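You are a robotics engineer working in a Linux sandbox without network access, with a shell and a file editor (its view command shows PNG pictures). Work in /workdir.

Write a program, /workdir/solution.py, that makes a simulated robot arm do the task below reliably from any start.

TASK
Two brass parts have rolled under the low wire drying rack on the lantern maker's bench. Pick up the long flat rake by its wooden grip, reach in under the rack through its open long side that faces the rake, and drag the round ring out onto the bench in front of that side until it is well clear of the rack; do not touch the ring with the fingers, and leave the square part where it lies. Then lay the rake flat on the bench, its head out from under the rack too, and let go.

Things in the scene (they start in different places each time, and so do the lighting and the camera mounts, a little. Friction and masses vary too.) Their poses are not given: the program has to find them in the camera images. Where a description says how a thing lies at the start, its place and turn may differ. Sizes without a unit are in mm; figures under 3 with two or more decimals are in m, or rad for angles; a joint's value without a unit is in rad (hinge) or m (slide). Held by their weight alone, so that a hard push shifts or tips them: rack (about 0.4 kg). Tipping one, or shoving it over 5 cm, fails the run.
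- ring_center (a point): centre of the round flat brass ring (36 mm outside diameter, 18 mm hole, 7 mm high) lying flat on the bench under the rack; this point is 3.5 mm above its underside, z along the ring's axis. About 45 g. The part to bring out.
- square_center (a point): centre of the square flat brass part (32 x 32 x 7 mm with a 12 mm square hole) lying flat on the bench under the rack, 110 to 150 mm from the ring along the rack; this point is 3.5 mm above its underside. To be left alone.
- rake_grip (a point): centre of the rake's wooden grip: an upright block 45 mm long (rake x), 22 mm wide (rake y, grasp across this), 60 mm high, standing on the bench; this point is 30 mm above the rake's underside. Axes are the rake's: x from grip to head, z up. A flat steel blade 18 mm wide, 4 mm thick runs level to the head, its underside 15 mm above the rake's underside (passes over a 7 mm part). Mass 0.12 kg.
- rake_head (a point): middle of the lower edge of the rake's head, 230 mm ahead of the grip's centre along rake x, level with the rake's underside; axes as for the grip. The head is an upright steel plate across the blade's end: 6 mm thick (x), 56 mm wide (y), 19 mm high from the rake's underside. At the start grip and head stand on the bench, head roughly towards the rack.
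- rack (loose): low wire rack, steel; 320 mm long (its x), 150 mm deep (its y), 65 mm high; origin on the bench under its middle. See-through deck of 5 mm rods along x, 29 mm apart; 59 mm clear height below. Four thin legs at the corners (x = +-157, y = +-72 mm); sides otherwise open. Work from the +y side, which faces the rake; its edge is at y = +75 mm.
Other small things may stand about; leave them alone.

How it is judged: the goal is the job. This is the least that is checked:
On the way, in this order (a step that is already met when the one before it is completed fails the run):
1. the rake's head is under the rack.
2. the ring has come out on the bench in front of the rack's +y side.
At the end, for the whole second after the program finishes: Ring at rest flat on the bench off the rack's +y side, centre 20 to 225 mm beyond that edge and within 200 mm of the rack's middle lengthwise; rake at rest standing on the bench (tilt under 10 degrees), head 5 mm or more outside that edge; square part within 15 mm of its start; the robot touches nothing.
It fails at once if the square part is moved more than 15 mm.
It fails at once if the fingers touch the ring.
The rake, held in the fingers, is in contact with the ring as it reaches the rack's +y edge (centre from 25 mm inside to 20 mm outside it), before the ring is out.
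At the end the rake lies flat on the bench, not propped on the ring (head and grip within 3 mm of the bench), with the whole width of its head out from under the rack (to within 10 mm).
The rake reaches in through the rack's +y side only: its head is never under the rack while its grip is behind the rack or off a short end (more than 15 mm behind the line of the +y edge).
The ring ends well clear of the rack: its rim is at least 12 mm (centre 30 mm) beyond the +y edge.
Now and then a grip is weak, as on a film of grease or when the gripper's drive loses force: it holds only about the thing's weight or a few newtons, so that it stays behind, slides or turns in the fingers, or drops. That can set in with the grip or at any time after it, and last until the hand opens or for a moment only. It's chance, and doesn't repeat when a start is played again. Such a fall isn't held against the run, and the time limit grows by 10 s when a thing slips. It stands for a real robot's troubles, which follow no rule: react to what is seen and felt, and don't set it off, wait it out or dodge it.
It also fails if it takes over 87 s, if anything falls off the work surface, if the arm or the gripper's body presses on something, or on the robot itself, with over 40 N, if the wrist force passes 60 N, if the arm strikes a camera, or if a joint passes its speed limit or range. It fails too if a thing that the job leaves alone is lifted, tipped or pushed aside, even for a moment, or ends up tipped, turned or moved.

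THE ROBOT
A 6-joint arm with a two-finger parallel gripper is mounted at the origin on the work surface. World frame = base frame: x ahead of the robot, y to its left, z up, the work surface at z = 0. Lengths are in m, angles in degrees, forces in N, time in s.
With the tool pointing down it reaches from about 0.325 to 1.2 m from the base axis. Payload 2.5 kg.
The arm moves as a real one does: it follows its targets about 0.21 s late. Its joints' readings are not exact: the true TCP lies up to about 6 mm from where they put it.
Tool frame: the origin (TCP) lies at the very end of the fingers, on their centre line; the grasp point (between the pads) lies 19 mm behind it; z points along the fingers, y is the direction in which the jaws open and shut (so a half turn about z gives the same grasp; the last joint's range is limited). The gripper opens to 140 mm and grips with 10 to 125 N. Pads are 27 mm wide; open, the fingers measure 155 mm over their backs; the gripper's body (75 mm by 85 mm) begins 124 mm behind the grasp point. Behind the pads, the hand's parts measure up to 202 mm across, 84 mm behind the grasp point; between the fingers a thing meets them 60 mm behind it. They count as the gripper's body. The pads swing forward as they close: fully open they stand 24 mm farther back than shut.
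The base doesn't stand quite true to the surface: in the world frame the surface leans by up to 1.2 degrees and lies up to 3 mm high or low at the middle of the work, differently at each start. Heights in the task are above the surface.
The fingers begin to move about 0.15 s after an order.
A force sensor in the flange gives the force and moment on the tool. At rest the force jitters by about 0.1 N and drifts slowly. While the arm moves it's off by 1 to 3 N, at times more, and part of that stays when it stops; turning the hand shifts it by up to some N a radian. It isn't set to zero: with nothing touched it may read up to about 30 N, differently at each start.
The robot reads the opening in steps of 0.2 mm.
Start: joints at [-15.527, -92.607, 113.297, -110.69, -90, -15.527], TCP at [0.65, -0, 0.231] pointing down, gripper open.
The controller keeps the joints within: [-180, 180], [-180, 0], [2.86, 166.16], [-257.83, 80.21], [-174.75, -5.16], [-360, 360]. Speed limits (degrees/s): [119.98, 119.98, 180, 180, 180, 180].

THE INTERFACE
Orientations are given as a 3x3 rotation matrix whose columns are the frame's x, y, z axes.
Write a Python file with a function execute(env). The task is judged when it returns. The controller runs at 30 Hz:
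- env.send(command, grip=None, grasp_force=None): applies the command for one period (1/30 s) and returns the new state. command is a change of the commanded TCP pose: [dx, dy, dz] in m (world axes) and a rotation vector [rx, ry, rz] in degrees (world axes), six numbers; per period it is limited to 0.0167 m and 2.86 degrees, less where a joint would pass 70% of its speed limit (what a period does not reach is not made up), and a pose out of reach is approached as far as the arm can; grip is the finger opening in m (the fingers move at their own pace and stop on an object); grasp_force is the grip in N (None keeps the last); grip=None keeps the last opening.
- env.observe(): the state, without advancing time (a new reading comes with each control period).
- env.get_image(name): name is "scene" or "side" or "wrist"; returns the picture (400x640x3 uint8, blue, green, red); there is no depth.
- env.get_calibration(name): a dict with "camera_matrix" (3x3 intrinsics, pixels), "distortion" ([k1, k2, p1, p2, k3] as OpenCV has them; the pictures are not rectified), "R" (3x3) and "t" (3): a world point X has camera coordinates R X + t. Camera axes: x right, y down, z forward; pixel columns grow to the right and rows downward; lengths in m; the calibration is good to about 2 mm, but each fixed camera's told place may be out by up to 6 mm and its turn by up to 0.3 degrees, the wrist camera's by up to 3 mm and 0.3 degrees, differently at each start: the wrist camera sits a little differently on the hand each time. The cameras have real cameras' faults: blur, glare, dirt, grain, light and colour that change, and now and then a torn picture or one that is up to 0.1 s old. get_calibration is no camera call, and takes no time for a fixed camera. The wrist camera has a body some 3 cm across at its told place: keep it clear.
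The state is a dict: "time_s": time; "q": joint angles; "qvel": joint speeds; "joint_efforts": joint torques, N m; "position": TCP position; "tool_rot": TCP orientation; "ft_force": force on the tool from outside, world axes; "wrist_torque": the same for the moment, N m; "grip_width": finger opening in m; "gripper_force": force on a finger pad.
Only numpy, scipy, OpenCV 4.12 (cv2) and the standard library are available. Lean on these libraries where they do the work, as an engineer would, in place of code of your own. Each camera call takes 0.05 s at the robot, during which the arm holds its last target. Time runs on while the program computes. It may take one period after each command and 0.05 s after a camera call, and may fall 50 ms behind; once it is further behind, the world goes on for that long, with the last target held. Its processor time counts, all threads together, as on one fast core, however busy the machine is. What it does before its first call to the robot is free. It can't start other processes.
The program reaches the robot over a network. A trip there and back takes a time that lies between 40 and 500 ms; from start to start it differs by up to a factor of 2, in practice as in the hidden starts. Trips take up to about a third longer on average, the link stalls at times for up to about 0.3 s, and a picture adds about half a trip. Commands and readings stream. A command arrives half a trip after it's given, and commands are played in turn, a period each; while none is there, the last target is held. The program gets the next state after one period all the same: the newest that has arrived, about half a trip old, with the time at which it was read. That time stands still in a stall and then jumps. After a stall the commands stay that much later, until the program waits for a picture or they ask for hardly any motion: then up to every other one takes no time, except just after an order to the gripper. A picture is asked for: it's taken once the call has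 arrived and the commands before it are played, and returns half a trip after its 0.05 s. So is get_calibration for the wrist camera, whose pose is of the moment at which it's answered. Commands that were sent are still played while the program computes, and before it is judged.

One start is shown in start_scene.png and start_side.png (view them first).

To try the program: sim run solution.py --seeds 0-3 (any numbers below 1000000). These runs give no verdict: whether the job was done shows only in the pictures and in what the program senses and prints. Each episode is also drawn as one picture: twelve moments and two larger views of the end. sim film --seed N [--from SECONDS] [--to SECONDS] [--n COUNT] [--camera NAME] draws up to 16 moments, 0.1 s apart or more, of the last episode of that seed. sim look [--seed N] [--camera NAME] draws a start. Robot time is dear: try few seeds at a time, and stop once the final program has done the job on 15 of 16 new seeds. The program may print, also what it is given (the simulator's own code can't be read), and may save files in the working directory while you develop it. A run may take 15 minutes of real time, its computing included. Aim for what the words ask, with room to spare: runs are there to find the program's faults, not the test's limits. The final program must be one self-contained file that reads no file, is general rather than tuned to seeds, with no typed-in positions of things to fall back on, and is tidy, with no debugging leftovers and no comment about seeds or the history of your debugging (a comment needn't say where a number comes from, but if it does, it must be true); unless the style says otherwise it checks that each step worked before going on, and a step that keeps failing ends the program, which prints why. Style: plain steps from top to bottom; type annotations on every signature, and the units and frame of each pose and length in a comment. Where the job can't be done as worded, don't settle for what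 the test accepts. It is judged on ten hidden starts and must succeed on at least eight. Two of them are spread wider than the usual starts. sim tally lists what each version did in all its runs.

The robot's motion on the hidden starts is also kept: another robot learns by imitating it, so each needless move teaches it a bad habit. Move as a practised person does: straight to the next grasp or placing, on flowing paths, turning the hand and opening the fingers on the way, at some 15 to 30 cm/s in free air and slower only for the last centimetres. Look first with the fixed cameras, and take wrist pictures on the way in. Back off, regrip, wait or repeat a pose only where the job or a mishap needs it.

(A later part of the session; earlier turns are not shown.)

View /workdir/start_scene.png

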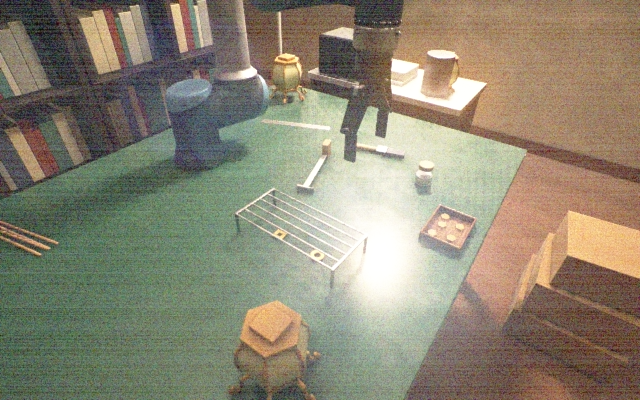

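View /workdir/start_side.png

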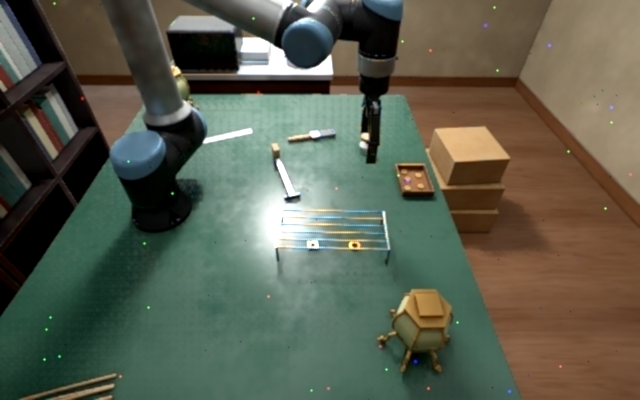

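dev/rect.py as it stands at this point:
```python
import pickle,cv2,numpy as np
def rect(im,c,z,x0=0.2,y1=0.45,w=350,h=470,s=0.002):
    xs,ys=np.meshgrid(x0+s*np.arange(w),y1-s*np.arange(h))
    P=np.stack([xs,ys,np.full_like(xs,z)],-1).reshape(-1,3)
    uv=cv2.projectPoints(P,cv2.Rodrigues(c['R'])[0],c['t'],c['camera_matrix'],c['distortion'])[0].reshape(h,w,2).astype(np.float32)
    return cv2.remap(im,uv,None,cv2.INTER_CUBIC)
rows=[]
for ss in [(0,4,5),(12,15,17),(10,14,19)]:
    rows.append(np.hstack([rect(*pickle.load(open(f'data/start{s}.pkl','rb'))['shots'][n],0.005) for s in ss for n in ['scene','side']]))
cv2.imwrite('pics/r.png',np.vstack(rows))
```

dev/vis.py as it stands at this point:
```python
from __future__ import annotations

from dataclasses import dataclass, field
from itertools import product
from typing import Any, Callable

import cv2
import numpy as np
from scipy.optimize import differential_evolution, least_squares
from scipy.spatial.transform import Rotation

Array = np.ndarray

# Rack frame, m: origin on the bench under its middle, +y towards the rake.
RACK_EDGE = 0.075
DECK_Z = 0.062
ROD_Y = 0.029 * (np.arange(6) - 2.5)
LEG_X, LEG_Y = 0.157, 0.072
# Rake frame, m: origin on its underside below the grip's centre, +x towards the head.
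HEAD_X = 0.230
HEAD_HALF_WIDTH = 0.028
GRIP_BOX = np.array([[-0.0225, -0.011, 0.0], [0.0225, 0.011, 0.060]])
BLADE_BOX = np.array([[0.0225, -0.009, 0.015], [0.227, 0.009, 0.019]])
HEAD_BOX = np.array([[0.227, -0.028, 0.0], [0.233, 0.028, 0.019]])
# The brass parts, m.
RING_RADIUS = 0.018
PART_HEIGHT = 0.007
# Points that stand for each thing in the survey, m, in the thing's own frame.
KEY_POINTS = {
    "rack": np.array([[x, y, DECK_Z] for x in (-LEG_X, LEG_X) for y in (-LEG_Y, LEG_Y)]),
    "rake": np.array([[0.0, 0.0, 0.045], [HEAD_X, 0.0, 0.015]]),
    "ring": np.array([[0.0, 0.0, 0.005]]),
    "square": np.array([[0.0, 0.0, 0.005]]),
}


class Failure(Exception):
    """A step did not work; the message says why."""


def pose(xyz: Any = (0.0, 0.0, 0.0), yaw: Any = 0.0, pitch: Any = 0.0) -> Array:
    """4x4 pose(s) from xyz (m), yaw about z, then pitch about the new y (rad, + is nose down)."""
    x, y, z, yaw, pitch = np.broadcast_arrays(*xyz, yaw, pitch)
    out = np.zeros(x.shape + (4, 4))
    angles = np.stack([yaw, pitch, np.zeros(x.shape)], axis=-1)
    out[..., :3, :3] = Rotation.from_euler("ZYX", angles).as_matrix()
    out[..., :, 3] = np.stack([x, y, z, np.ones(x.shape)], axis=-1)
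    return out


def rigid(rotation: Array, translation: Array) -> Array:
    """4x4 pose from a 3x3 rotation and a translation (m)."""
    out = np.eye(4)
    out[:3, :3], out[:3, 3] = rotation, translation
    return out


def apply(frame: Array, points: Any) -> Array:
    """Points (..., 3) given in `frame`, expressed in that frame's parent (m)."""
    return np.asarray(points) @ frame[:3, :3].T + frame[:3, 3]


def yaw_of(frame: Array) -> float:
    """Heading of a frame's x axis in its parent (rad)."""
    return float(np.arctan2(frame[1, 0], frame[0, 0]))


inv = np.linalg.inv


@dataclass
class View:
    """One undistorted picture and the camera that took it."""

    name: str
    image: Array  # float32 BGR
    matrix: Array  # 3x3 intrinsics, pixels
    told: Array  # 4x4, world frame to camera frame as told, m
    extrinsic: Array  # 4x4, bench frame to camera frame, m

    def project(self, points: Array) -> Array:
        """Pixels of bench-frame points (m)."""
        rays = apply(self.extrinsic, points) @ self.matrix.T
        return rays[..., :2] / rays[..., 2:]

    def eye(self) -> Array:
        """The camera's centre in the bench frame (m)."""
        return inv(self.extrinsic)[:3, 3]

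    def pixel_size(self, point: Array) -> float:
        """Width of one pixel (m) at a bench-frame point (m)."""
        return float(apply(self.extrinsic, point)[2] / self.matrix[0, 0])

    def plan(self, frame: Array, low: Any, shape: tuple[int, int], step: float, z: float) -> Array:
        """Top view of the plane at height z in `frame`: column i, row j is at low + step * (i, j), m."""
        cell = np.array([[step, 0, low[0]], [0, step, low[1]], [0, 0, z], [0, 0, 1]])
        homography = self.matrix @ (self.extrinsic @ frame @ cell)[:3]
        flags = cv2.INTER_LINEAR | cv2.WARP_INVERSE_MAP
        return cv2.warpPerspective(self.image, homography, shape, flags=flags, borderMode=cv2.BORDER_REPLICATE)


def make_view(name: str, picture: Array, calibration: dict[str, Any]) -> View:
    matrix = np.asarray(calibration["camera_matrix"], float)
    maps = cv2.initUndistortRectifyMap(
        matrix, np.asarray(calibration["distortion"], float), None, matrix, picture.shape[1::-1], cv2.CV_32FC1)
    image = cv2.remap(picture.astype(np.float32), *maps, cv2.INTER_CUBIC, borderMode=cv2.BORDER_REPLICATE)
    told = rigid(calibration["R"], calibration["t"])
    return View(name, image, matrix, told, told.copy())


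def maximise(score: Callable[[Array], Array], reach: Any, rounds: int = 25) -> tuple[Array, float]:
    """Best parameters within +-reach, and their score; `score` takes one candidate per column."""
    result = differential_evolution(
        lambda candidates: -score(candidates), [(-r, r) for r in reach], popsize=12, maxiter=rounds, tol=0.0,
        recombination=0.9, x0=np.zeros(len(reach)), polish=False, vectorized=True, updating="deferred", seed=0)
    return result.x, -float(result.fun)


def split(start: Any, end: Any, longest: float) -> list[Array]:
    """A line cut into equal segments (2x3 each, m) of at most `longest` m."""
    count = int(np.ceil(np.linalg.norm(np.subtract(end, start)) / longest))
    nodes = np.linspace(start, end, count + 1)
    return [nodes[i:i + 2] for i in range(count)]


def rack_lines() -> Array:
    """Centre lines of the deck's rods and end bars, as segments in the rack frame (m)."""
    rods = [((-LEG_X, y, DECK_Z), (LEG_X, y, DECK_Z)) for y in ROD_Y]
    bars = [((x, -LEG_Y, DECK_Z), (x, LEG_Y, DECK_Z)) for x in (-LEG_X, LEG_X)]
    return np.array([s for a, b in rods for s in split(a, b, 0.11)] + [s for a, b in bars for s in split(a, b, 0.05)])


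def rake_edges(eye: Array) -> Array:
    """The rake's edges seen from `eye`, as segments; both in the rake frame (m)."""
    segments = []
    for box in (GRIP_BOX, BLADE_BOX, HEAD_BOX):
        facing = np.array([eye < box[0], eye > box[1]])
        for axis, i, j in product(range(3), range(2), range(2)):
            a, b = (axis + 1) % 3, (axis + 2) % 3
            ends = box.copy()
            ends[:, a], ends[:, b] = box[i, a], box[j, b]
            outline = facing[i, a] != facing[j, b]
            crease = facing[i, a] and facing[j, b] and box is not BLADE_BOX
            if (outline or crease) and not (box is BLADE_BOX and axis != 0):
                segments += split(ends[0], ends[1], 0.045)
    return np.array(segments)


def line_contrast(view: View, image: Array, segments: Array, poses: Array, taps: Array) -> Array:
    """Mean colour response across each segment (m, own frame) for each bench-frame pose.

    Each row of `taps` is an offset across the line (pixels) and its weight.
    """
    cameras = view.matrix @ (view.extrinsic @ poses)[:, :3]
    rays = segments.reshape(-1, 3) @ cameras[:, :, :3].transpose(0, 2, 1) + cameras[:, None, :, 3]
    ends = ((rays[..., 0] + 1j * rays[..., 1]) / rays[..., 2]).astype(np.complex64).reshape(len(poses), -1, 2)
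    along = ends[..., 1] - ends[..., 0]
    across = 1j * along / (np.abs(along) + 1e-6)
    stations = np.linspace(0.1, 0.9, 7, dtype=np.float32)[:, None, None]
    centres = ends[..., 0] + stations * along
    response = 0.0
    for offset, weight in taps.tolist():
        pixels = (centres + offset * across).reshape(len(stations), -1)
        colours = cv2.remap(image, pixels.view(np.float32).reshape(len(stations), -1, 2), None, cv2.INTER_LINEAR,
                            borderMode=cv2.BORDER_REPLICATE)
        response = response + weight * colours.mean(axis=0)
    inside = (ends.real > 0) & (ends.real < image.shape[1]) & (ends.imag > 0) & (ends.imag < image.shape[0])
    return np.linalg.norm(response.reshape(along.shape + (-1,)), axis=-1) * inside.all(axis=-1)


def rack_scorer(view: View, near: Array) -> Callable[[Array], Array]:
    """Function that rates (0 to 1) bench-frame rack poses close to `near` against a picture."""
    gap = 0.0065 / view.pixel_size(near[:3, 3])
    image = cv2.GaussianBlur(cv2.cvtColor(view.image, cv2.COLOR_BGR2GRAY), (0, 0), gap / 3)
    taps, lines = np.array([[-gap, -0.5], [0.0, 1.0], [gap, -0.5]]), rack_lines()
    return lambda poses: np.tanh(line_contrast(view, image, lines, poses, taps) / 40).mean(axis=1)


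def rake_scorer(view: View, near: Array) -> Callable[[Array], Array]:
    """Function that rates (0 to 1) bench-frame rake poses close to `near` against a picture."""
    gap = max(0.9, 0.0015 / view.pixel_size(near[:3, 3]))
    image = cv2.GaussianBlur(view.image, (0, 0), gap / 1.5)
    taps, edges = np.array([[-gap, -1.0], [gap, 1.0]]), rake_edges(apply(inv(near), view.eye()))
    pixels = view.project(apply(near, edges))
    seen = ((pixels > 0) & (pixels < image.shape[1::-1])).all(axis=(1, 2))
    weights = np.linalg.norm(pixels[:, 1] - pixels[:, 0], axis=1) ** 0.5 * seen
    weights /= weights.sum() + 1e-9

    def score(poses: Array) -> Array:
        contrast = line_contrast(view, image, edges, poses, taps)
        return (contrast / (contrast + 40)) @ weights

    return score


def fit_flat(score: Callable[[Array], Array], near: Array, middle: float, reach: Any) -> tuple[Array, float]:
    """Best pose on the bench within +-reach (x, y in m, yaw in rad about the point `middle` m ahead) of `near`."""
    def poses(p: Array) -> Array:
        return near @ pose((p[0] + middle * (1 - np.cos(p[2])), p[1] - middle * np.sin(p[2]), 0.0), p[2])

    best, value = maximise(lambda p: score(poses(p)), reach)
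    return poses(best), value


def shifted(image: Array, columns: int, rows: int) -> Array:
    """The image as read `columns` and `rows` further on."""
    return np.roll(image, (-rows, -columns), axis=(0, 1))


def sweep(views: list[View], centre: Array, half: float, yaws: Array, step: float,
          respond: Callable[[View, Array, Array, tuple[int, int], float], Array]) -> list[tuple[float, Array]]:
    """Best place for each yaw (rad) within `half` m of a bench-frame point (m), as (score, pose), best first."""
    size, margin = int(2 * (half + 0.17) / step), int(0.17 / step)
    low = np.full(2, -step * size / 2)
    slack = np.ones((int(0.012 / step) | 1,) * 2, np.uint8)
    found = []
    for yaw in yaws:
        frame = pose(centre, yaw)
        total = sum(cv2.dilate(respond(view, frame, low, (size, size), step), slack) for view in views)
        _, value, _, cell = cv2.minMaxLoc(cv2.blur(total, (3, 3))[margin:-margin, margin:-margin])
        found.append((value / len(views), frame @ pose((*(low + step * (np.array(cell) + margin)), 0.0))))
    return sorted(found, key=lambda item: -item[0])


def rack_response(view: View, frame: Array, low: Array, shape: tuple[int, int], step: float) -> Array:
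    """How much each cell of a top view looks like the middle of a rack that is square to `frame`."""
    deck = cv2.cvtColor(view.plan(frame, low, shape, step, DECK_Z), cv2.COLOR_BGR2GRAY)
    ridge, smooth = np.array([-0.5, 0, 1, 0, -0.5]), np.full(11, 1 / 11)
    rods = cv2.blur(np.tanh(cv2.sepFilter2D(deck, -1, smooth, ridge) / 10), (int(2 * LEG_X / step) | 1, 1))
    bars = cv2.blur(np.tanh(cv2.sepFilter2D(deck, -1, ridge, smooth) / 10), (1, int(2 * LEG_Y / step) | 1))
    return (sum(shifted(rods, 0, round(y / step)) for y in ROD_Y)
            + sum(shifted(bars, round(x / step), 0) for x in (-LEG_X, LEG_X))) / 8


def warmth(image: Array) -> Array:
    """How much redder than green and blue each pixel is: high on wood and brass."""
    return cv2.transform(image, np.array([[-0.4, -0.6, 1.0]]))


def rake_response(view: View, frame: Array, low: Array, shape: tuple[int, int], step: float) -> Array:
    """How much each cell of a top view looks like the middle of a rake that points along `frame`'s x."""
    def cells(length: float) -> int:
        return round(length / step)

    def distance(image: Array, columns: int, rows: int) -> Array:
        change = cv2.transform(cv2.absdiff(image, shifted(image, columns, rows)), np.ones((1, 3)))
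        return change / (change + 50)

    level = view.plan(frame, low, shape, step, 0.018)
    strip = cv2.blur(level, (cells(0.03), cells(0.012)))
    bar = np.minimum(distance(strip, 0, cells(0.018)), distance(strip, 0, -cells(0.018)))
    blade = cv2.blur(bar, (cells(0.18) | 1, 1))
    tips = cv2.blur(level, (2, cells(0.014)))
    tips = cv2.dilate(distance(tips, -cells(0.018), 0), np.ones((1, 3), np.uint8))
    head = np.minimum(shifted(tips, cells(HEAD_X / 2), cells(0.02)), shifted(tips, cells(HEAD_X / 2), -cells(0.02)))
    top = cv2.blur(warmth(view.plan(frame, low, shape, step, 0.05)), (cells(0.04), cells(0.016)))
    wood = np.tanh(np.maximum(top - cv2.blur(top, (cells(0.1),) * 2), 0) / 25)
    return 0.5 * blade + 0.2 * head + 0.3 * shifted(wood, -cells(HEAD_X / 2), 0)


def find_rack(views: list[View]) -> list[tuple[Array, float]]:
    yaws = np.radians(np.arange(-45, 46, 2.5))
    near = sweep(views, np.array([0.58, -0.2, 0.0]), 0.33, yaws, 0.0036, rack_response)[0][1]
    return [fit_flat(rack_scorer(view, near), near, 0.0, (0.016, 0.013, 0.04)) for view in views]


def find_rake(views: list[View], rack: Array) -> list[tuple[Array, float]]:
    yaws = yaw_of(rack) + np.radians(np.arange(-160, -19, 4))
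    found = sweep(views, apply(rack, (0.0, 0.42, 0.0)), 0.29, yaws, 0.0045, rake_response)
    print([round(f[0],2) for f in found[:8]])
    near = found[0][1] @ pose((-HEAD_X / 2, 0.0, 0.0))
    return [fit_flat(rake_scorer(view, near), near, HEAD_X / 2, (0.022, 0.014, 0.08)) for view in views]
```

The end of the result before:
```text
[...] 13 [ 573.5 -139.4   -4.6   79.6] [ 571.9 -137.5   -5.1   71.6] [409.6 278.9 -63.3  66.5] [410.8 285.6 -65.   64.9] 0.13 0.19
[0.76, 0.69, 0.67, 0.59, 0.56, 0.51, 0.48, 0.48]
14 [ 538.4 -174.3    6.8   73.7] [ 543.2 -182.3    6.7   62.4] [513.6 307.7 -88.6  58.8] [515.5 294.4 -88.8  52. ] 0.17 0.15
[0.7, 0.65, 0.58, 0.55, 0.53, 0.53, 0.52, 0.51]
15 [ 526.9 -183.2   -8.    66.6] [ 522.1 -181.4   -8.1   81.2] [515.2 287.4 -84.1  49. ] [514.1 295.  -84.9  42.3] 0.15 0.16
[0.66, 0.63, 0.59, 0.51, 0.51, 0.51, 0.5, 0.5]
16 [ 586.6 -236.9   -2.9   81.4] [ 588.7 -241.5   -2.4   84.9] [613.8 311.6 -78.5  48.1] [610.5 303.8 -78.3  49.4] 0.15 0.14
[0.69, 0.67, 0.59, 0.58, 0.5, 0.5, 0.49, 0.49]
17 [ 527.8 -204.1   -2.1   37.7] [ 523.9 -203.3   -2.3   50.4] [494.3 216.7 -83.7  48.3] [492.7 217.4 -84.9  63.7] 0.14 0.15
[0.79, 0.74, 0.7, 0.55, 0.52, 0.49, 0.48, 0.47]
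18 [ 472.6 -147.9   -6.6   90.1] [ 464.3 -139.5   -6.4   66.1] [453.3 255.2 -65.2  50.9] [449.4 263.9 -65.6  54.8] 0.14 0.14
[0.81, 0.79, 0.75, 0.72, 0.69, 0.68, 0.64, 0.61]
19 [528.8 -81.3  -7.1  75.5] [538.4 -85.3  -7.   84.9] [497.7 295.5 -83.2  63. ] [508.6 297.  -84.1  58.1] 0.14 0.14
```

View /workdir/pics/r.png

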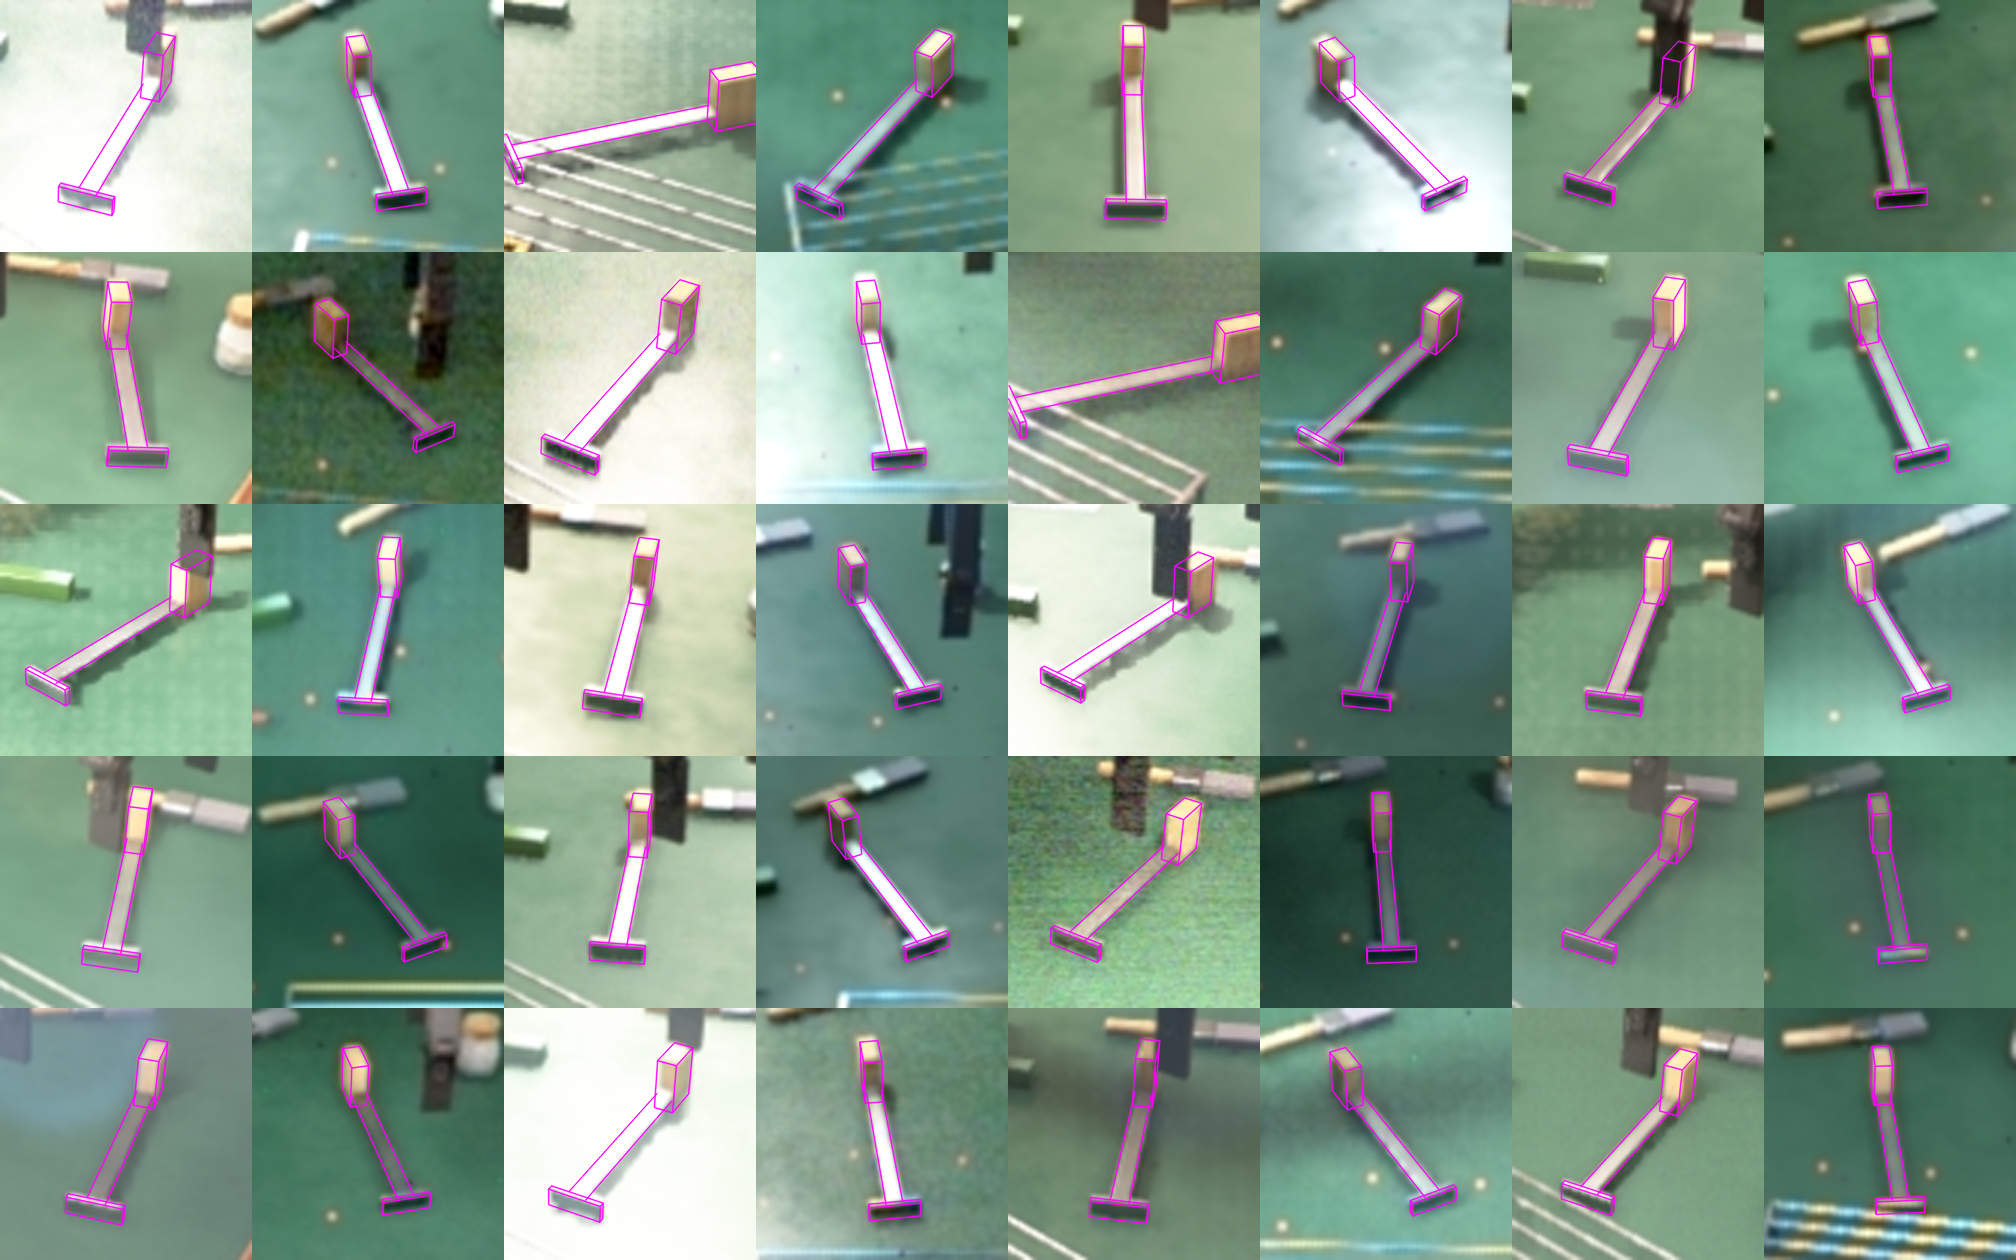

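```bash
cd /workdir; sed -i '/print(\[round/d; s/(0.016, 0.013, 0.04)/(0.018, 0.018, 0.04)/' dev/vis.py; cat >> dev/vis.py <<'E'


def brass_map(view: View, rack: Array, low: Array, shape: tuple[int, int], step: float) -> Array:
    """Top view in the rack frame (m) of how much each cell looks like the centre of a brass part."""
    warm = warmth(view.plan(rack, low, shape, step, PART_HEIGHT - 0.002))
    radius = np.hypot(*np.mgrid[-0.036:0.0361:step, -0.036:0.0361:step])
    body, around = (radius > 0.006) & (radius < 0.018), (radius > 0.024) & (radius < 0.036)
    return cv2.filter2D(warm, -1, body / body.sum() - around / around.sum())


def find_parts(views: list[View], racks: list[Array]) -> Array:
    """Centres of the two brass parts, one per row: x, y in the rack frame (m)."""
    low, step = np.array([-0.15, -0.076]), 0.002
    maps = [np.maximum(brass_map(v, r, low, (151, 77), step), 0) for v, r in zip(views, racks)]
    both = sum(np.sqrt(m + 4) - 2 for m in maps)
    rows, best = both.argmax(axis=0), both.max(axis=0)
    x = low[0] + step * np.arange(len(best))
    apart = x[None, :] - x[:, None]
    pairs = np.sqrt(np.outer(best, best)) * ((apart > 0.1) & (apart < 0.16))
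    columns = np.array(np.unravel_index(pairs.argmax(), pairs.shape))
    return low + step * np.stack([columns, rows[columns]], axis=1), best[columns], both


class Patch:
    """The pixels around a point on the bench, for comparing with drawings of the brass parts."""

    def __init__(self, view: View, rack: Array, centre: Array) -> None:
        """`rack` is in the bench frame; `centre` is x, y in the rack frame (m)."""
        point = apply(rack, (*centre, PART_HEIGHT))
        shrink = max(1.0, 0.0024 / view.pixel_size(point))
        half = round(0.03 / view.pixel_size(point) / shrink)
        coarse, fine = np.arange(-half, half + 1.0), np.arange(-half - 0.75, half + 1, 0.5)
        blur = np.exp(-0.5 * ((coarse[:, None] - fine) / 0.6) ** 2)
        self.blur = (blur / blur.sum(axis=1, keepdims=True)).astype(np.float32)
        middle = np.round(view.project(point))
        image = cv2.GaussianBlur(view.image, (0, 0), shrink / 2) if shrink > 1 else view.image
        pixels = (middle + shrink * np.stack(np.meshgrid(coarse, coarse), axis=-1)).astype(np.float32)
        colours = cv2.remap(image, pixels, None, cv2.INTER_LINEAR, borderMode=cv2.BORDER_REPLICATE).reshape(-1, 3)
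        u, v = np.meshgrid(middle[0] + shrink * fine, middle[1] + shrink * fine)
        to_rack = inv(view.extrinsic @ rack)
        rays = np.stack([u, v, np.ones_like(u)], axis=-1) @ (to_rack[:3, :3] @ inv(view.matrix)).T

        def hits(z: float) -> Array:
            at = to_rack[:3, 3] + rays * ((z - to_rack[2, 3]) / rays[..., 2:])
            return (at[..., 0] + 1j * at[..., 1]).astype(np.complex64)

        self.top, self.foot = (hits(z) - complex(*centre) for z in (PART_HEIGHT, 0.0))
        self.centre = centre
        deck, slant = hits(DECK_Z), np.hypot(1, rays[..., 1] / rays[..., 2])
        off_rod = np.abs(deck.imag[..., None] - ROD_Y).min(axis=-1) / slant
        rods = np.clip(0.5 + (0.0025 - off_rod) / 0.0015, 0, 1) * (np.abs(deck.real) < LEG_X)
        self.clear = (1 - rods).astype(np.float32)
        rods = self.blur @ rods @ self.blur.T
        x, y = np.meshgrid(coarse, coarse)
        terms = [x ** 0, x, y, rods, rods * x, rods * x * x, *np.gradient(rods), cv2.Laplacian(rods, -1)]
        self.background = np.linalg.qr(np.stack(terms, axis=-1).reshape(len(colours), -1))[0].astype(np.float32)
        self.colours = self.foreground(colours.T)

    def foreground(self, rows: Array) -> Array:
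        """What the bench and the rods leave unexplained of each row of pixels."""
        return rows - rows @ self.background @ self.background.T

    def explained(self, shape: str, p: Array) -> Array:
        """Share of the foreground that a part explains; p's rows are its shift x, y (m) and yaw (rad)."""
        shift, turn = (a.astype(np.complex64)[:, None, None] for a in (p[0] + 1j * p[1], np.exp(-1j * p[-1])))

        def cover(hits: Array) -> Array:
            if shape == "ring":
                inside = 0.0045 - np.abs(np.abs(hits - shift) - 0.0135)
            else:
                local = (hits - shift) * turn
                inside = 0.005 - np.abs(np.maximum(np.abs(local.real), np.abs(local.imag)) - 0.011)
            return np.clip(0.5 + inside / 0.0015, 0, 1)

        top = cover(self.top)
        layers = np.stack([top, np.maximum(cover(self.foot) - top, 0)], axis=1) * self.clear
        layers = self.foreground((self.blur @ layers @ self.blur.T).reshape(len(top), 2, -1))
        overlap = layers @ self.colours.T
        paint = np.linalg.solve(layers @ layers.transpose(0, 2, 1) + 1e-3 * np.eye(2), overlap)
        return (paint * overlap).sum(axis=(1, 2)) / (self.colours ** 2).sum()

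    def fit(self, shape: str) -> tuple[Array, float]:
        """Centre of the best-fitting part (x, y in the rack frame, m) and the share it leaves unexplained."""
        reach = (0.006, 0.006) if shape == "ring" else (0.006, 0.006, np.pi / 4)
        best, value = maximise(lambda p: self.explained(shape, p), reach, rounds=9)
        return self.centre + best[:2], 1 - value
E
cat > dev/t2.py <<'E'
import sys,time,pickle; sys.path.insert(0,'dev')
from vis import *
cv2.setNumThreads(1)
np.set_printoptions(precision=2,suppress=True,linewidth=200)
truth=[1,1,1,1,1,0,0,1,0,0,1,0,1,1,0,0,1,0,0,0]
tiles=[]
for s in range(20):
    d=pickle.load(open(f'data/start{s}.pkl','rb'))['shots']
    vs=[make_view(n,*d[n]) for n in ['scene','side']]
    r=[a for a,_ in find_rack(vs)]
    t=time.process_time(); c,b,m=find_parts(vs,r)
    out=[];res=[];off=[]
    for v,R in zip(vs,r):
        for i in (truth[s],1-truth[s]):
            P=Patch(v,R,c[i]); (a,ra),(bb,rb)=P.fit('ring'),P.fit('square')
            out.append(np.log(rb/ra)*(1 if i==truth[s] else -1)); res.append(min(ra,rb))
            if i==truth[s]: off.append(a*1000)
    print(s,(c*1000).ravel(),b,np.array(out),'%.2f'%sum(out),np.array(res),np.ravel(off).round(0),'%.2f'%(time.process_time()-t))
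    tiles.append(np.hstack([np.clip(v.plan(R,(-.15,-.076),(151,77),.002,.005),0,255).astype(np.uint8) for v,R in zip(vs,r)]+[cv2.cvtColor((m/m.max()*255).astype(np.uint8),cv2.COLOR_GRAY2BGR)]))
cv2.imwrite('pics/r.png',cv2.resize(np.vstack([np.hstack(tiles[i:i+2]) for i in range(0,20,2)]),None,fx=2,fy=2))
E
OMP_NUM_THREADS=1 OPENBLAS_NUM_THREADS=1 python3 dev/t2.py
```

View /workdir/pics/r.png

```text
0 [-50.  12.  74.  14.] [6.51 5.84] [0.48 0.48 0.02 0.27] 1.25 [0.29 0.32 0.38 0.32] [75. 12. 68. 11.] 0.07
1 [-66. -10.  66. -20.] [6.83 8.82] [0.36 0.18 0.03 0.33] 0.91 [0.26 0.54 0.34 0.31] [ 68. -22.  64. -22.] 0.07
2 [-60.   6.  60.   4.] [12.47 10.1 ] [0.62 0.7  0.04 0.57] 1.92 [0.15 0.14 0.26 0.16] [64.  3. 60.  1.] 0.07
3 [-68. -10.  72. -16.] [10.02  8.84] [ 0.05  0.23 -0.14  0.63] 0.77 [0.44 0.47 0.24 0.17] [ 75. -19.  69. -18.] 0.07
4 [-64.  -8.  72.  -4.] [8.85 9.85] [0.2  0.34 0.01 0.09] 0.64 [0.28 0.33 0.39 0.46] [73. -4. 72. -6.] 0.07
5 [-70. -10.  60.  16.] [8.32 6.55] [0.39 0.43 0.03 0.2 ] 1.05 [0.27 0.33 0.53 0.23] [-70.  -9. -75.  -5.] 0.08
6 [-54.   0.  72. -16.] [ 8.22 10.04] [ 0.5   0.39 -0.05  0.33] 1.17 [0.27 0.33 0.54 0.28] [-50.  -1. -57.  -2.] 0.07
7 [-68.  10.  72.  -4.] [11.29  9.21] [0.12 0.54 0.61 0.3 ] 1.58 [0.26 0.21 0.16 0.21] [73. -4. 71. -5.] 0.07
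8 [-58.  -8.  58.  -4.] [ 8.72 10.4 ] [0.04 0.4  0.19 0.18] 0.81 [0.36 0.27 0.47 0.43] [-55.  -8. -59.  -9.] 0.07
9 [-66.  14.  66.  -8.] [5.15 5.27] [0.09 0.4  0.1  0.09] 0.67 [0.43 0.46 0.24 0.57] [-60.   9. -61.  10.] 0.07
10 [-66. -20.  64.  12.] [6.4  5.65] [0.37 0.46 0.34 0.12] 1.28 [0.25 0.35 0.23 0.34] [59. 10. 64. 11.] 0.07
11 [-70.  12.  76.   0.] [ 9.54 10.01] [0.23 0.47 0.04 0.24] 0.99 [0.4  0.3  0.54 0.44] [-68.  10. -72.   9.] 0.07
12 [-66. -12.  74.  10.] [9.83 9.55] [ 0.2   0.56 -0.02  0.15] 0.88 [0.32 0.2  0.49 0.59] [76.  7. 74.  8.] 0.07
13 [-76.  12.  74.  16.] [8.99 7.88] [0.24 0.47 0.08 0.47] 1.26 [0.34 0.19 0.24 0.23] [76. 11. 72. 12.] 0.07
14 [-60.  -6.  64.  -2.] [ 8.92 10.31] [0.21 0.27 0.12 0.26] 0.87 [0.32 0.3  0.32 0.34] [-59.  -5. -62.  -4.] 0.06
15 [-60. -16.  66.  14.] [10.42  8.66] [0.29 0.35 0.   0.27] 0.91 [0.28 0.28 0.39 0.34] [-59. -16. -62. -17.] 0.07
16 [-62. -16.  56.  12.] [9.33 8.73] [0.37 0.35 0.01 0.12] 0.85 [0.2  0.29 0.57 0.62] [58.  6. 56. 12.] 0.07
17 [-66. -10.  68. -22.] [7.07 6.31] [0.28 0.47 0.03 0.56] 1.34 [0.26 0.41 0.26 0.17] [-66.  -9. -71.  -9.] 0.07
18 [-56.  -2.  64. -18.] [ 9.21 10.51] [ 0.45  0.48 -0.03  0.34] 1.25 [0.2  0.25 0.3  0.27] [-55.  -3. -56.  -4.] 0.06
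19 [-64.   4.  60.  12.] [10.11 10.23] [0.17 0.67 0.02 0.12] 0.98 [0.29 0.23 0.71 0.48] [-64.   3. -67.   4.] 0.07
```

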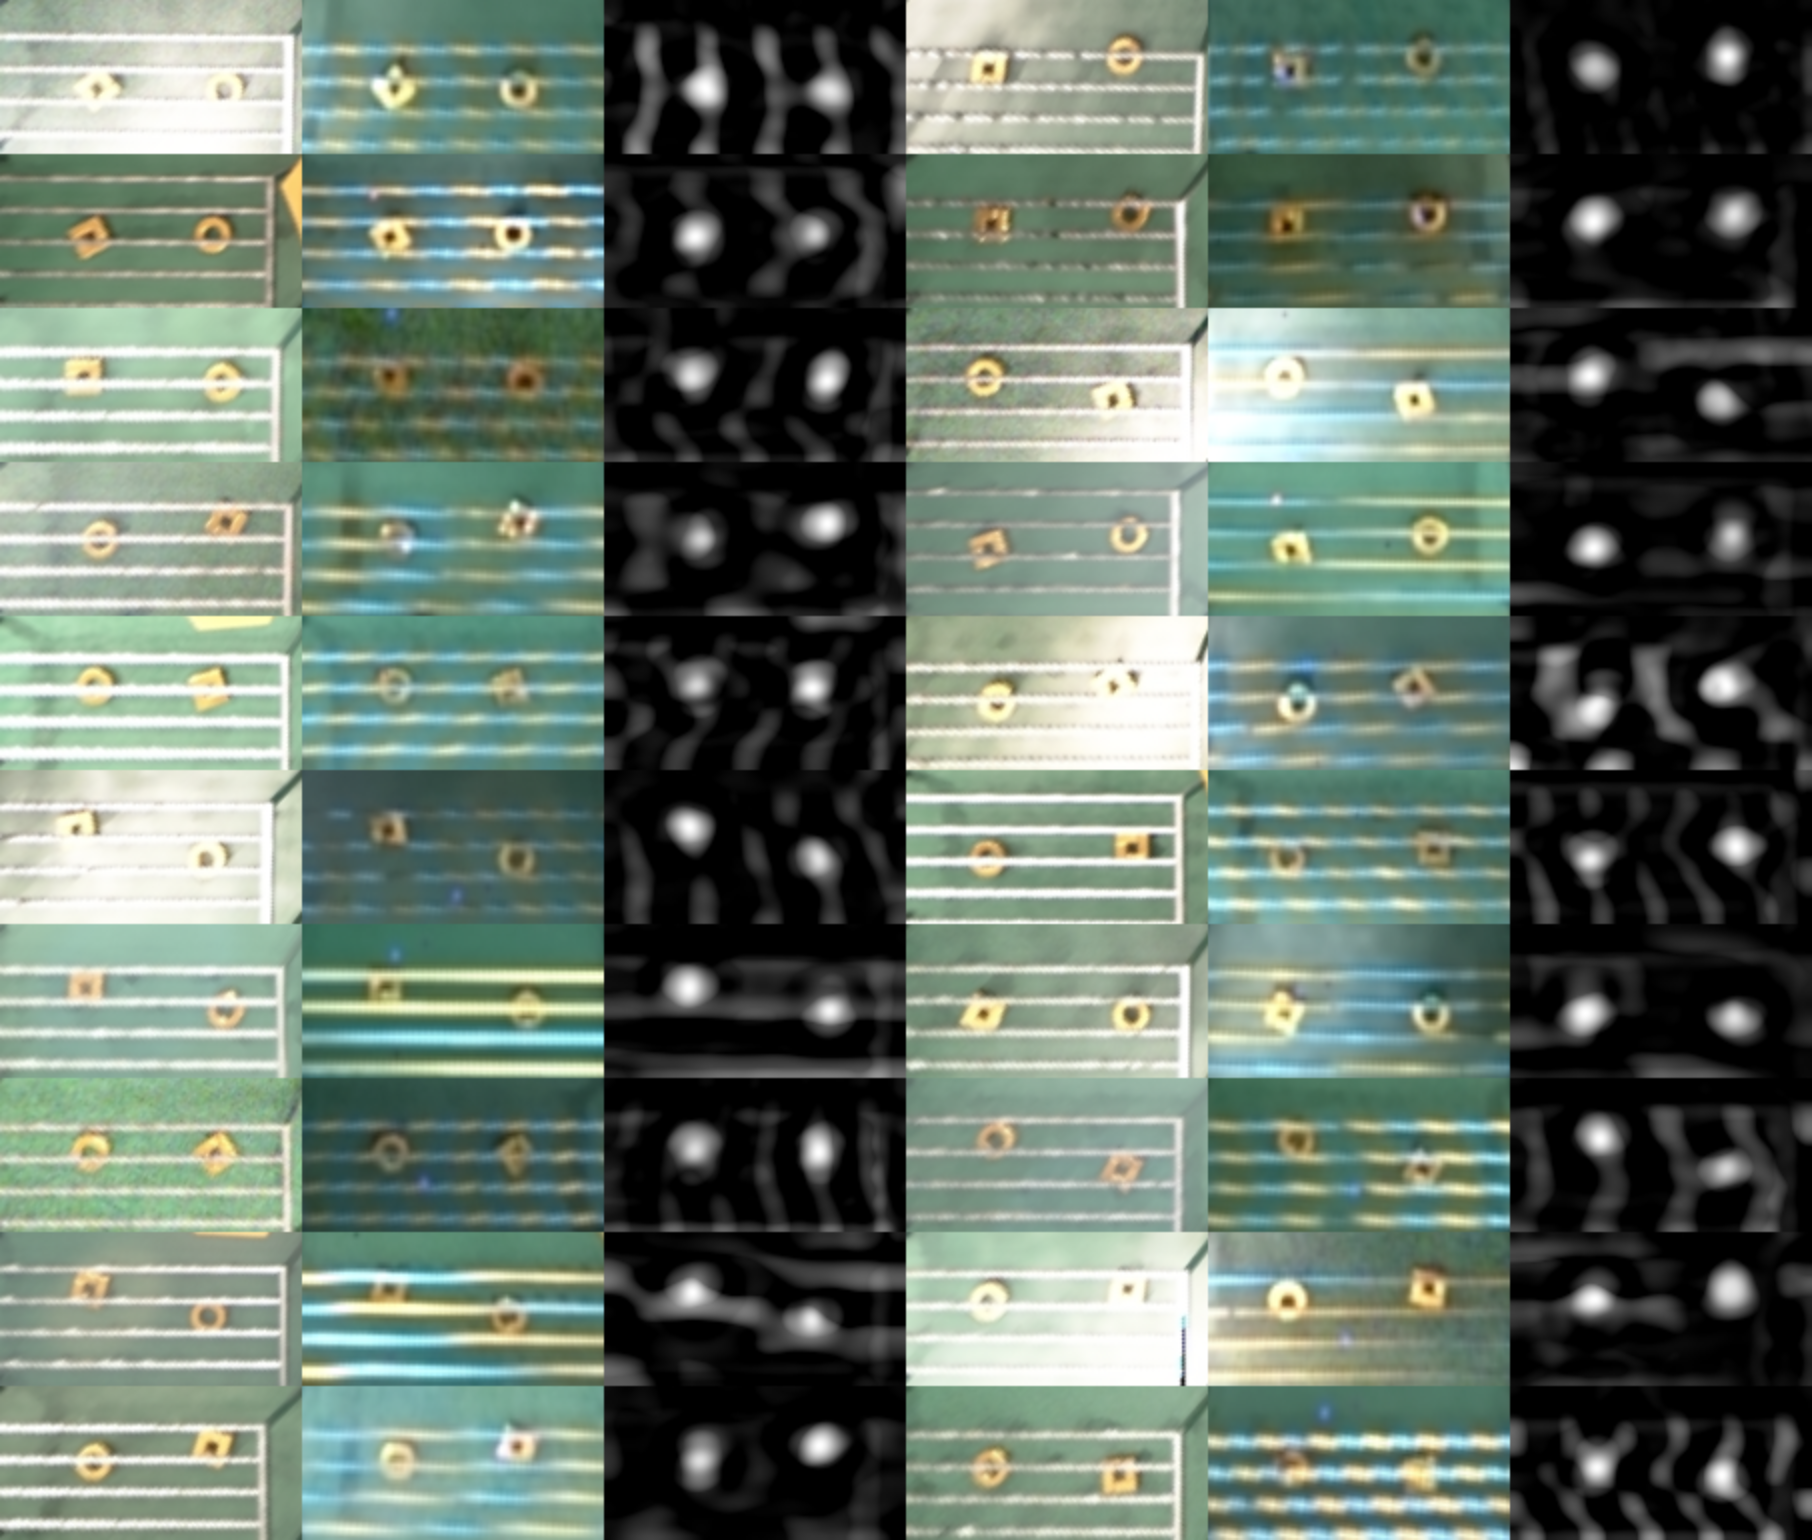

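```bash
cd /workdir; python3 - <<'E'
s=open('dev/vis.py').read()
s=s.replace("bars = [((x, -LEG_Y, DECK_Z), (x, LEG_Y, DECK_Z))","bars = [((x, -LEG_Y, RACK_TOP), (x, LEG_Y, RACK_TOP))").replace("DECK_Z = 0.062\n","DECK_Z = 0.0625\nRACK_TOP = 0.065\n")
s=s.replace("axis=1), best[columns], both","axis=1)")
open('dev/vis.py','w').write(s)
E
cat > dev/mid.py <<'E'


def twist(p: Array) -> Array:
    """4x4 pose from a translation (m) and a rotation vector (rad), six numbers."""
    return rigid(cv2.Rodrigues(np.array(p[3:]))[0], p[:3])


class Survey:
    """Joint estimate of the things' poses, the bench's lean and the cameras' mounting errors.

    The bench frame is the world frame leaned and raised so that the surface is its plane z = 0.
    """

    # Expected errors (m, rad) of each camera, in its own frame, and of the bench's height and lean.
    CAMERA_SPREAD = {"scene": [0.0045] * 3 + [0.003] * 3, "side": [0.0045] * 3 + [0.003] * 3,
                     "wrist": [0.0015] * 3 + [0.003] * 3}
    BENCH_SPREAD = [0.0035, 0.009, 0.009]

    def __init__(self) -> None:
        self.bench = np.eye(4)  # bench frame in the world frame, m
        self.errors = {name: np.eye(4) for name in self.CAMERA_SPREAD}
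        self.things: dict[str, Array] = {}  # 4x4 poses in the bench frame, m
        self.sightings: list[tuple[View, str, Array]] = []

    def correct(self, view: View) -> View:
        """The view with the best known pose of its camera."""
        return replace(view, extrinsic=self.errors[view.name] @ view.told @ self.bench)

    def add(self, view: View, name: str, seen: Array) -> None:
        """Note that a thing seems to be at `seen` (bench frame, m) in this view."""
        self.things.setdefault(name, seen)
        self.sightings.append((view, name, view.project(apply(seen, KEY_POINTS[name]))))

    def forget(self, name: str) -> None:
        """Drop what is known of a thing that has moved."""
        self.things.pop(name, None)
        self.sightings = [s for s in self.sightings if s[1] != name]

    def solve(self) -> None:
        """Bundle adjustment of all sightings."""
        before = dict(self.things)
        middle = pose(np.mean([p[:3, 3] for p in before.values()], axis=0))

        def residuals(p: Array) -> Array:
            cameras, bench, shifts = np.split(p, [18, 21])
            height, *lean = bench * self.BENCH_SPREAD
            self.bench = middle @ twist(np.array([0, 0, height, *lean, 0])) @ inv(middle)
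            for (name, spread), error in zip(self.CAMERA_SPREAD.items(), cameras.reshape(3, 6)):
                self.errors[name] = twist(error * spread)
            for name, (x, y, yaw) in zip(before, shifts.reshape(-1, 3)):
                self.things[name] = before[name] @ twist(np.array([x, y, 0, 0, 0, yaw]))
            misses = [(self.correct(view).project(apply(self.things[name], KEY_POINTS[name])) - pixels).ravel()
                      / (3.0 if view.name == "wrist" else 0.6) for view, name, pixels in self.sightings]
            return np.concatenate([cameras, bench, shifts, *misses])

        self.res = residuals(least_squares(residuals, np.zeros(21 + 3 * len(before)), method="lm", ftol=1e-2).x)
E
cat > dev/exp.py <<'E'


PERIOD = 1 / 30
HOLD = rigid(np.diag([1.0, -1.0, -1.0]), np.array([0.0, 0.0, 0.016]))


class Robot:
    def __init__(self, env):
        self.env = env
        self.survey = Survey()
        self.calibration = {n: env.get_calibration(n) for n in ("scene", "side", "wrist")}
        self.state = env.observe()
        self.target = self.tool()
        c = self.calibration["wrist"]
        self.hand_eye = rigid(c["R"], c["t"]) @ self.target

    def tool(self):
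        return rigid(self.state["tool_rot"], self.state["position"])

    def look(self, name):
        picture = self.env.get_image(name)
        self.state = self.env.observe()
        c = dict(self.calibration[name])
        if name == "wrist":
            e = self.hand_eye @ inv(self.tool())
            c["R"], c["t"] = e[:3, :3], e[:3, 3]
        return self.survey.correct(make_view(name, picture, c))

    def step(self, target, grip=None, force=None):
        turn = Rotation.from_matrix(target[:3, :3] @ self.target[:3, :3].T).as_rotvec(degrees=True)
        self.state = self.env.send(np.r_[target[:3, 3] - self.target[:3, 3], turn], grip, force)
        self.target = target

    def wait(self, t, grip=None, force=None):
        for _ in range(round(t / PERIOD)):
            self.step(self.target, grip, force)

    def rake(self):
        return inv(self.survey.bench) @ self.target @ inv(HOLD)

    def move(self, poses, speed, grip=None):
        poses = np.array([self.rake(), *poses])
        ang = Rotation.from_matrix(poses[:, :3, :3]).as_euler("ZYX"); ang[:, 0] = np.unwrap(ang[:, 0])
        curve = BPoly(np.c_[poses[:, :3, 3], ang][:, None], [0, 1])
        d = curve(np.linspace(0, 1, 50), 1)
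        T = max(1.5 * np.linalg.norm(d[:, :3], axis=1).mean() / speed, 1.5 * np.abs(d[:, 3]).max() / 1.3, 0.5)
        for u in np.linspace(0, 1, int(T / PERIOD) + 2)[1:]:
            q = curve(u * u * (3 - 2 * u))
            self.step(self.survey.bench @ rigid(Rotation.from_euler("ZYX", q[3:]).as_matrix(), q[:3]) @ HOLD, grip)


def execute(env):
    cv2.setNumThreads(1)
    r = Robot(env); S = r.survey
    vs = [r.look("scene"), r.look("side")]
    racks = [a for a, _ in find_rack(vs)]
    rakes = find_rake(vs, racks[0])
    c = find_parts(vs, racks)
    fits = [[[Patch(v, R, p).fit(s) for s in ("ring", "square")] for p in c] for v, R in zip(vs, racks)]
    ev = sum(np.log(f[0][1][1] / f[0][0][1] * f[1][0][1] / f[1][1][1]) for f in fits)
    i = int(ev < 0)
    for v, R, (K, _), f in zip(vs, racks, rakes, fits):
        S.add(v, "rack", R); S.add(v, "rake", K)
        S.add(v, "ring", R @ pose((*f[i][0][0], 0))); S.add(v, "square", R @ pose((*f[1 - i][1][0], 0)))
    S.solve()
    K = S.things["rake"]
    env.mark("approach")
    r.move([K @ pose((0, 0, .15)), K @ pose((0, 0, .09))], 0.3, 0.065)
    r.wait(0.3)
    w = r.look("wrist")
    K2, sc = fit_flat(rake_scorer(w, K), K, 0.02, (0.015, 0.015, 0.06))
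    print("ev", ev, "wrist", (inv(K) @ K2)[:3, 3], sc)
    S.add(w, "rake", K2); S.solve()
    K, R, ring = S.things["rake"], S.things["rack"], S.things["ring"]
    print("bench", S.bench[2], "z at rake", apply(S.bench, K[:3, 3]))
    env.mark("descend")
    r.move([K @ pose((0, 0, .05)), K], 0.2)
    env.mark("close")
    r.wait(1.5, 0.0, 70)
    r.look("wrist")
    x, y = apply(inv(R), ring[:3, 3])[:2]
    def lane(y, z, pitch=0.0):
        return R @ pose((x, y, z), -np.pi / 2, pitch) @ pose((-HEAD_X, 0, 0))
    env.mark("lift")
    r.move([K @ pose((0, 0, .025))], 0.1); r.wait(0.8)
    env.mark("carry")
    r.move([lane(0.18, 0.025), lane(0.15, 0.024)], 0.25); r.wait(0.8)
    env.mark("gate")
    r.look("scene"); r.look("side"); r.look("wrist")
    env.mark("insert")
    p = np.radians(2.0)
    r.move([lane(y - 0.035, 0.024, p)], 0.2)
    r.move([lane(y - 0.035, 0.010, p)], 0.1)
    env.mark("touch")
    for z in np.arange(0.010, -0.009, -0.008 * PERIOD):
        r.step(S.bench @ lane(y - 0.035, z, p) @ HOLD)
    r.wait(0.7)
    env.mark("up")
    for z in np.arange(-0.009, 0.006, 0.008 * PERIOD):
        r.step(S.bench @ lane(y - 0.035, z, p) @ HOLD)
    r.wait(0.6); r.look("scene"); r.look("side"); r.look("wrist")
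    r.move([lane(y - 0.035, -0.003, p)], 0.1)
    env.mark("drag")
    r.move([lane(0.135, -0.003, p)], 0.12); r.wait(0.6)
    r.look("scene"); r.look("side")
    env.mark("lay")
    r.move([lane(0.135, 0.0)], 0.1); r.wait(0.5)
    env.mark("open")
    r.wait(0.8, 0.06)
    r.move([lane(0.135, 0.11)], 0.2); r.wait(0.3)
    r.look("scene"); r.look("side"); r.look("wrist")
    env.extra = dict(things=S.things, bench=S.bench, errors=S.errors)
E
cat > dev/logger.py <<'E'


import pickle as _pk, time as _tm
_execute = execute
class _Log:
    def __init__(s, env): s.env=env; s.log=[]; s.pics=[]; s.marks=[]; s.cal={}; s.extra=None
    def mark(s,n): s.marks.append((n,len(s.log)))
    def observe(s): return s.env.observe()
    def get_calibration(s,n):
        s.cal[n]=s.env.get_calibration(n); return s.cal[n]
    def get_image(s,n):
        im=s.env.get_image(n); s.pics.append((n,im,s.env.observe(),len(s.log))); return im
    def send(s,c,grip=None,grasp_force=None):
        st=s.env.send(c,grip,grasp_force); s.log.append((np.array(c),grip,st)); return st
def execute(env):
    L=_Log(env)
    try: _execute(L)
    finally:
        key='%05d'%(abs(L.cal['scene']['t'][0])*1e7%1e5); print('KEY',key)
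        _pk.dump(dict(log=L.log,pics=L.pics,marks=L.marks,cal=L.cal,extra=L.extra),open('/workdir/data/k_%s.pkl'%key,'wb'))
E
sed -i 's/from dataclasses import dataclass, field/from dataclasses import dataclass, replace/; s/^from scipy.optimize/from scipy.interpolate import BPoly\nfrom scipy.optimize/' dev/vis.py
cat > dev/ren.py <<'E'
import re,os,sys
t=open('dev/last.log').read()
for s,k in re.findall(r'seed (\d+):.*?KEY (\d+)',t,re.S): os.rename(f'data/k_{k}.pkl',f'data/{sys.argv[1]}{s}.pkl')
E
cat dev/vis.py dev/mid.py dev/exp.py dev/logger.py > dev/run.py; sim run dev/run.py --seeds 0-2 --film | tee dev/last.log; python3 dev/ren.py e
```

```text
seed 0: ran (35.26 s, 0.47 s of it while the program computed)
  peaks (forces smoothed over 0.04 s; joint_speed as a share of its limit): {'wrist_N': 25.39, 'joint_speed': 0.35}
  printed:
    ev -1.6807775424172842 wrist [-0.00143099 -0.00482049  0.        ] 0.5677219364628681
    bench [ 1.25799203e-03  7.74311459e-04  9.99998909e-01 -8.21405230e-04] z at rake [4.97107293e-01 2.57091943e-01 3.02119378e-06]
    KEY 34031
seed 1: ran (36.35 s, 0.47 s of it while the program computed)
  peaks (forces smoothed over 0.04 s; joint_speed as a share of its limit): {'wrist_N': 18.48, 'joint_speed': 0.29}
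  printed:
    ev -0.9497553094676476 wrist [-0.00374155 -0.00823397  0.        ] 0.6430846283507275
    bench [-8.08342126e-04 -3.13383955e-04  9.99999624e-01 -2.45331993e-04] z at rake [ 0.58208558  0.12980765 -0.00075654]
    KEY 96298
seed 2: ran (35.53 s, 0.47 s of it while the program computed)
  peaks (forces smoothed over 0.04 s; joint_speed as a share of its limit): {'wrist_N': 24.27, 'joint_speed': 0.34}
  printed:
    ev -1.8452893205425756 wrist [-0.00993226 -0.01138288  0.        ] 0.6574296335318498
    bench [-0.00219028  0.00784349  0.99996684  0.00222865] z at rake [0.47529019 0.20037674 0.00275939]
    KEY 31667
seed 0 drawn, picture: /workdir/pics/film_25_0.png
seed 1 drawn, picture: /workdir/pics/film_25_1.png
seed 2 drawn, picture: /workdir/pics/film_25_2.png
3 run
```

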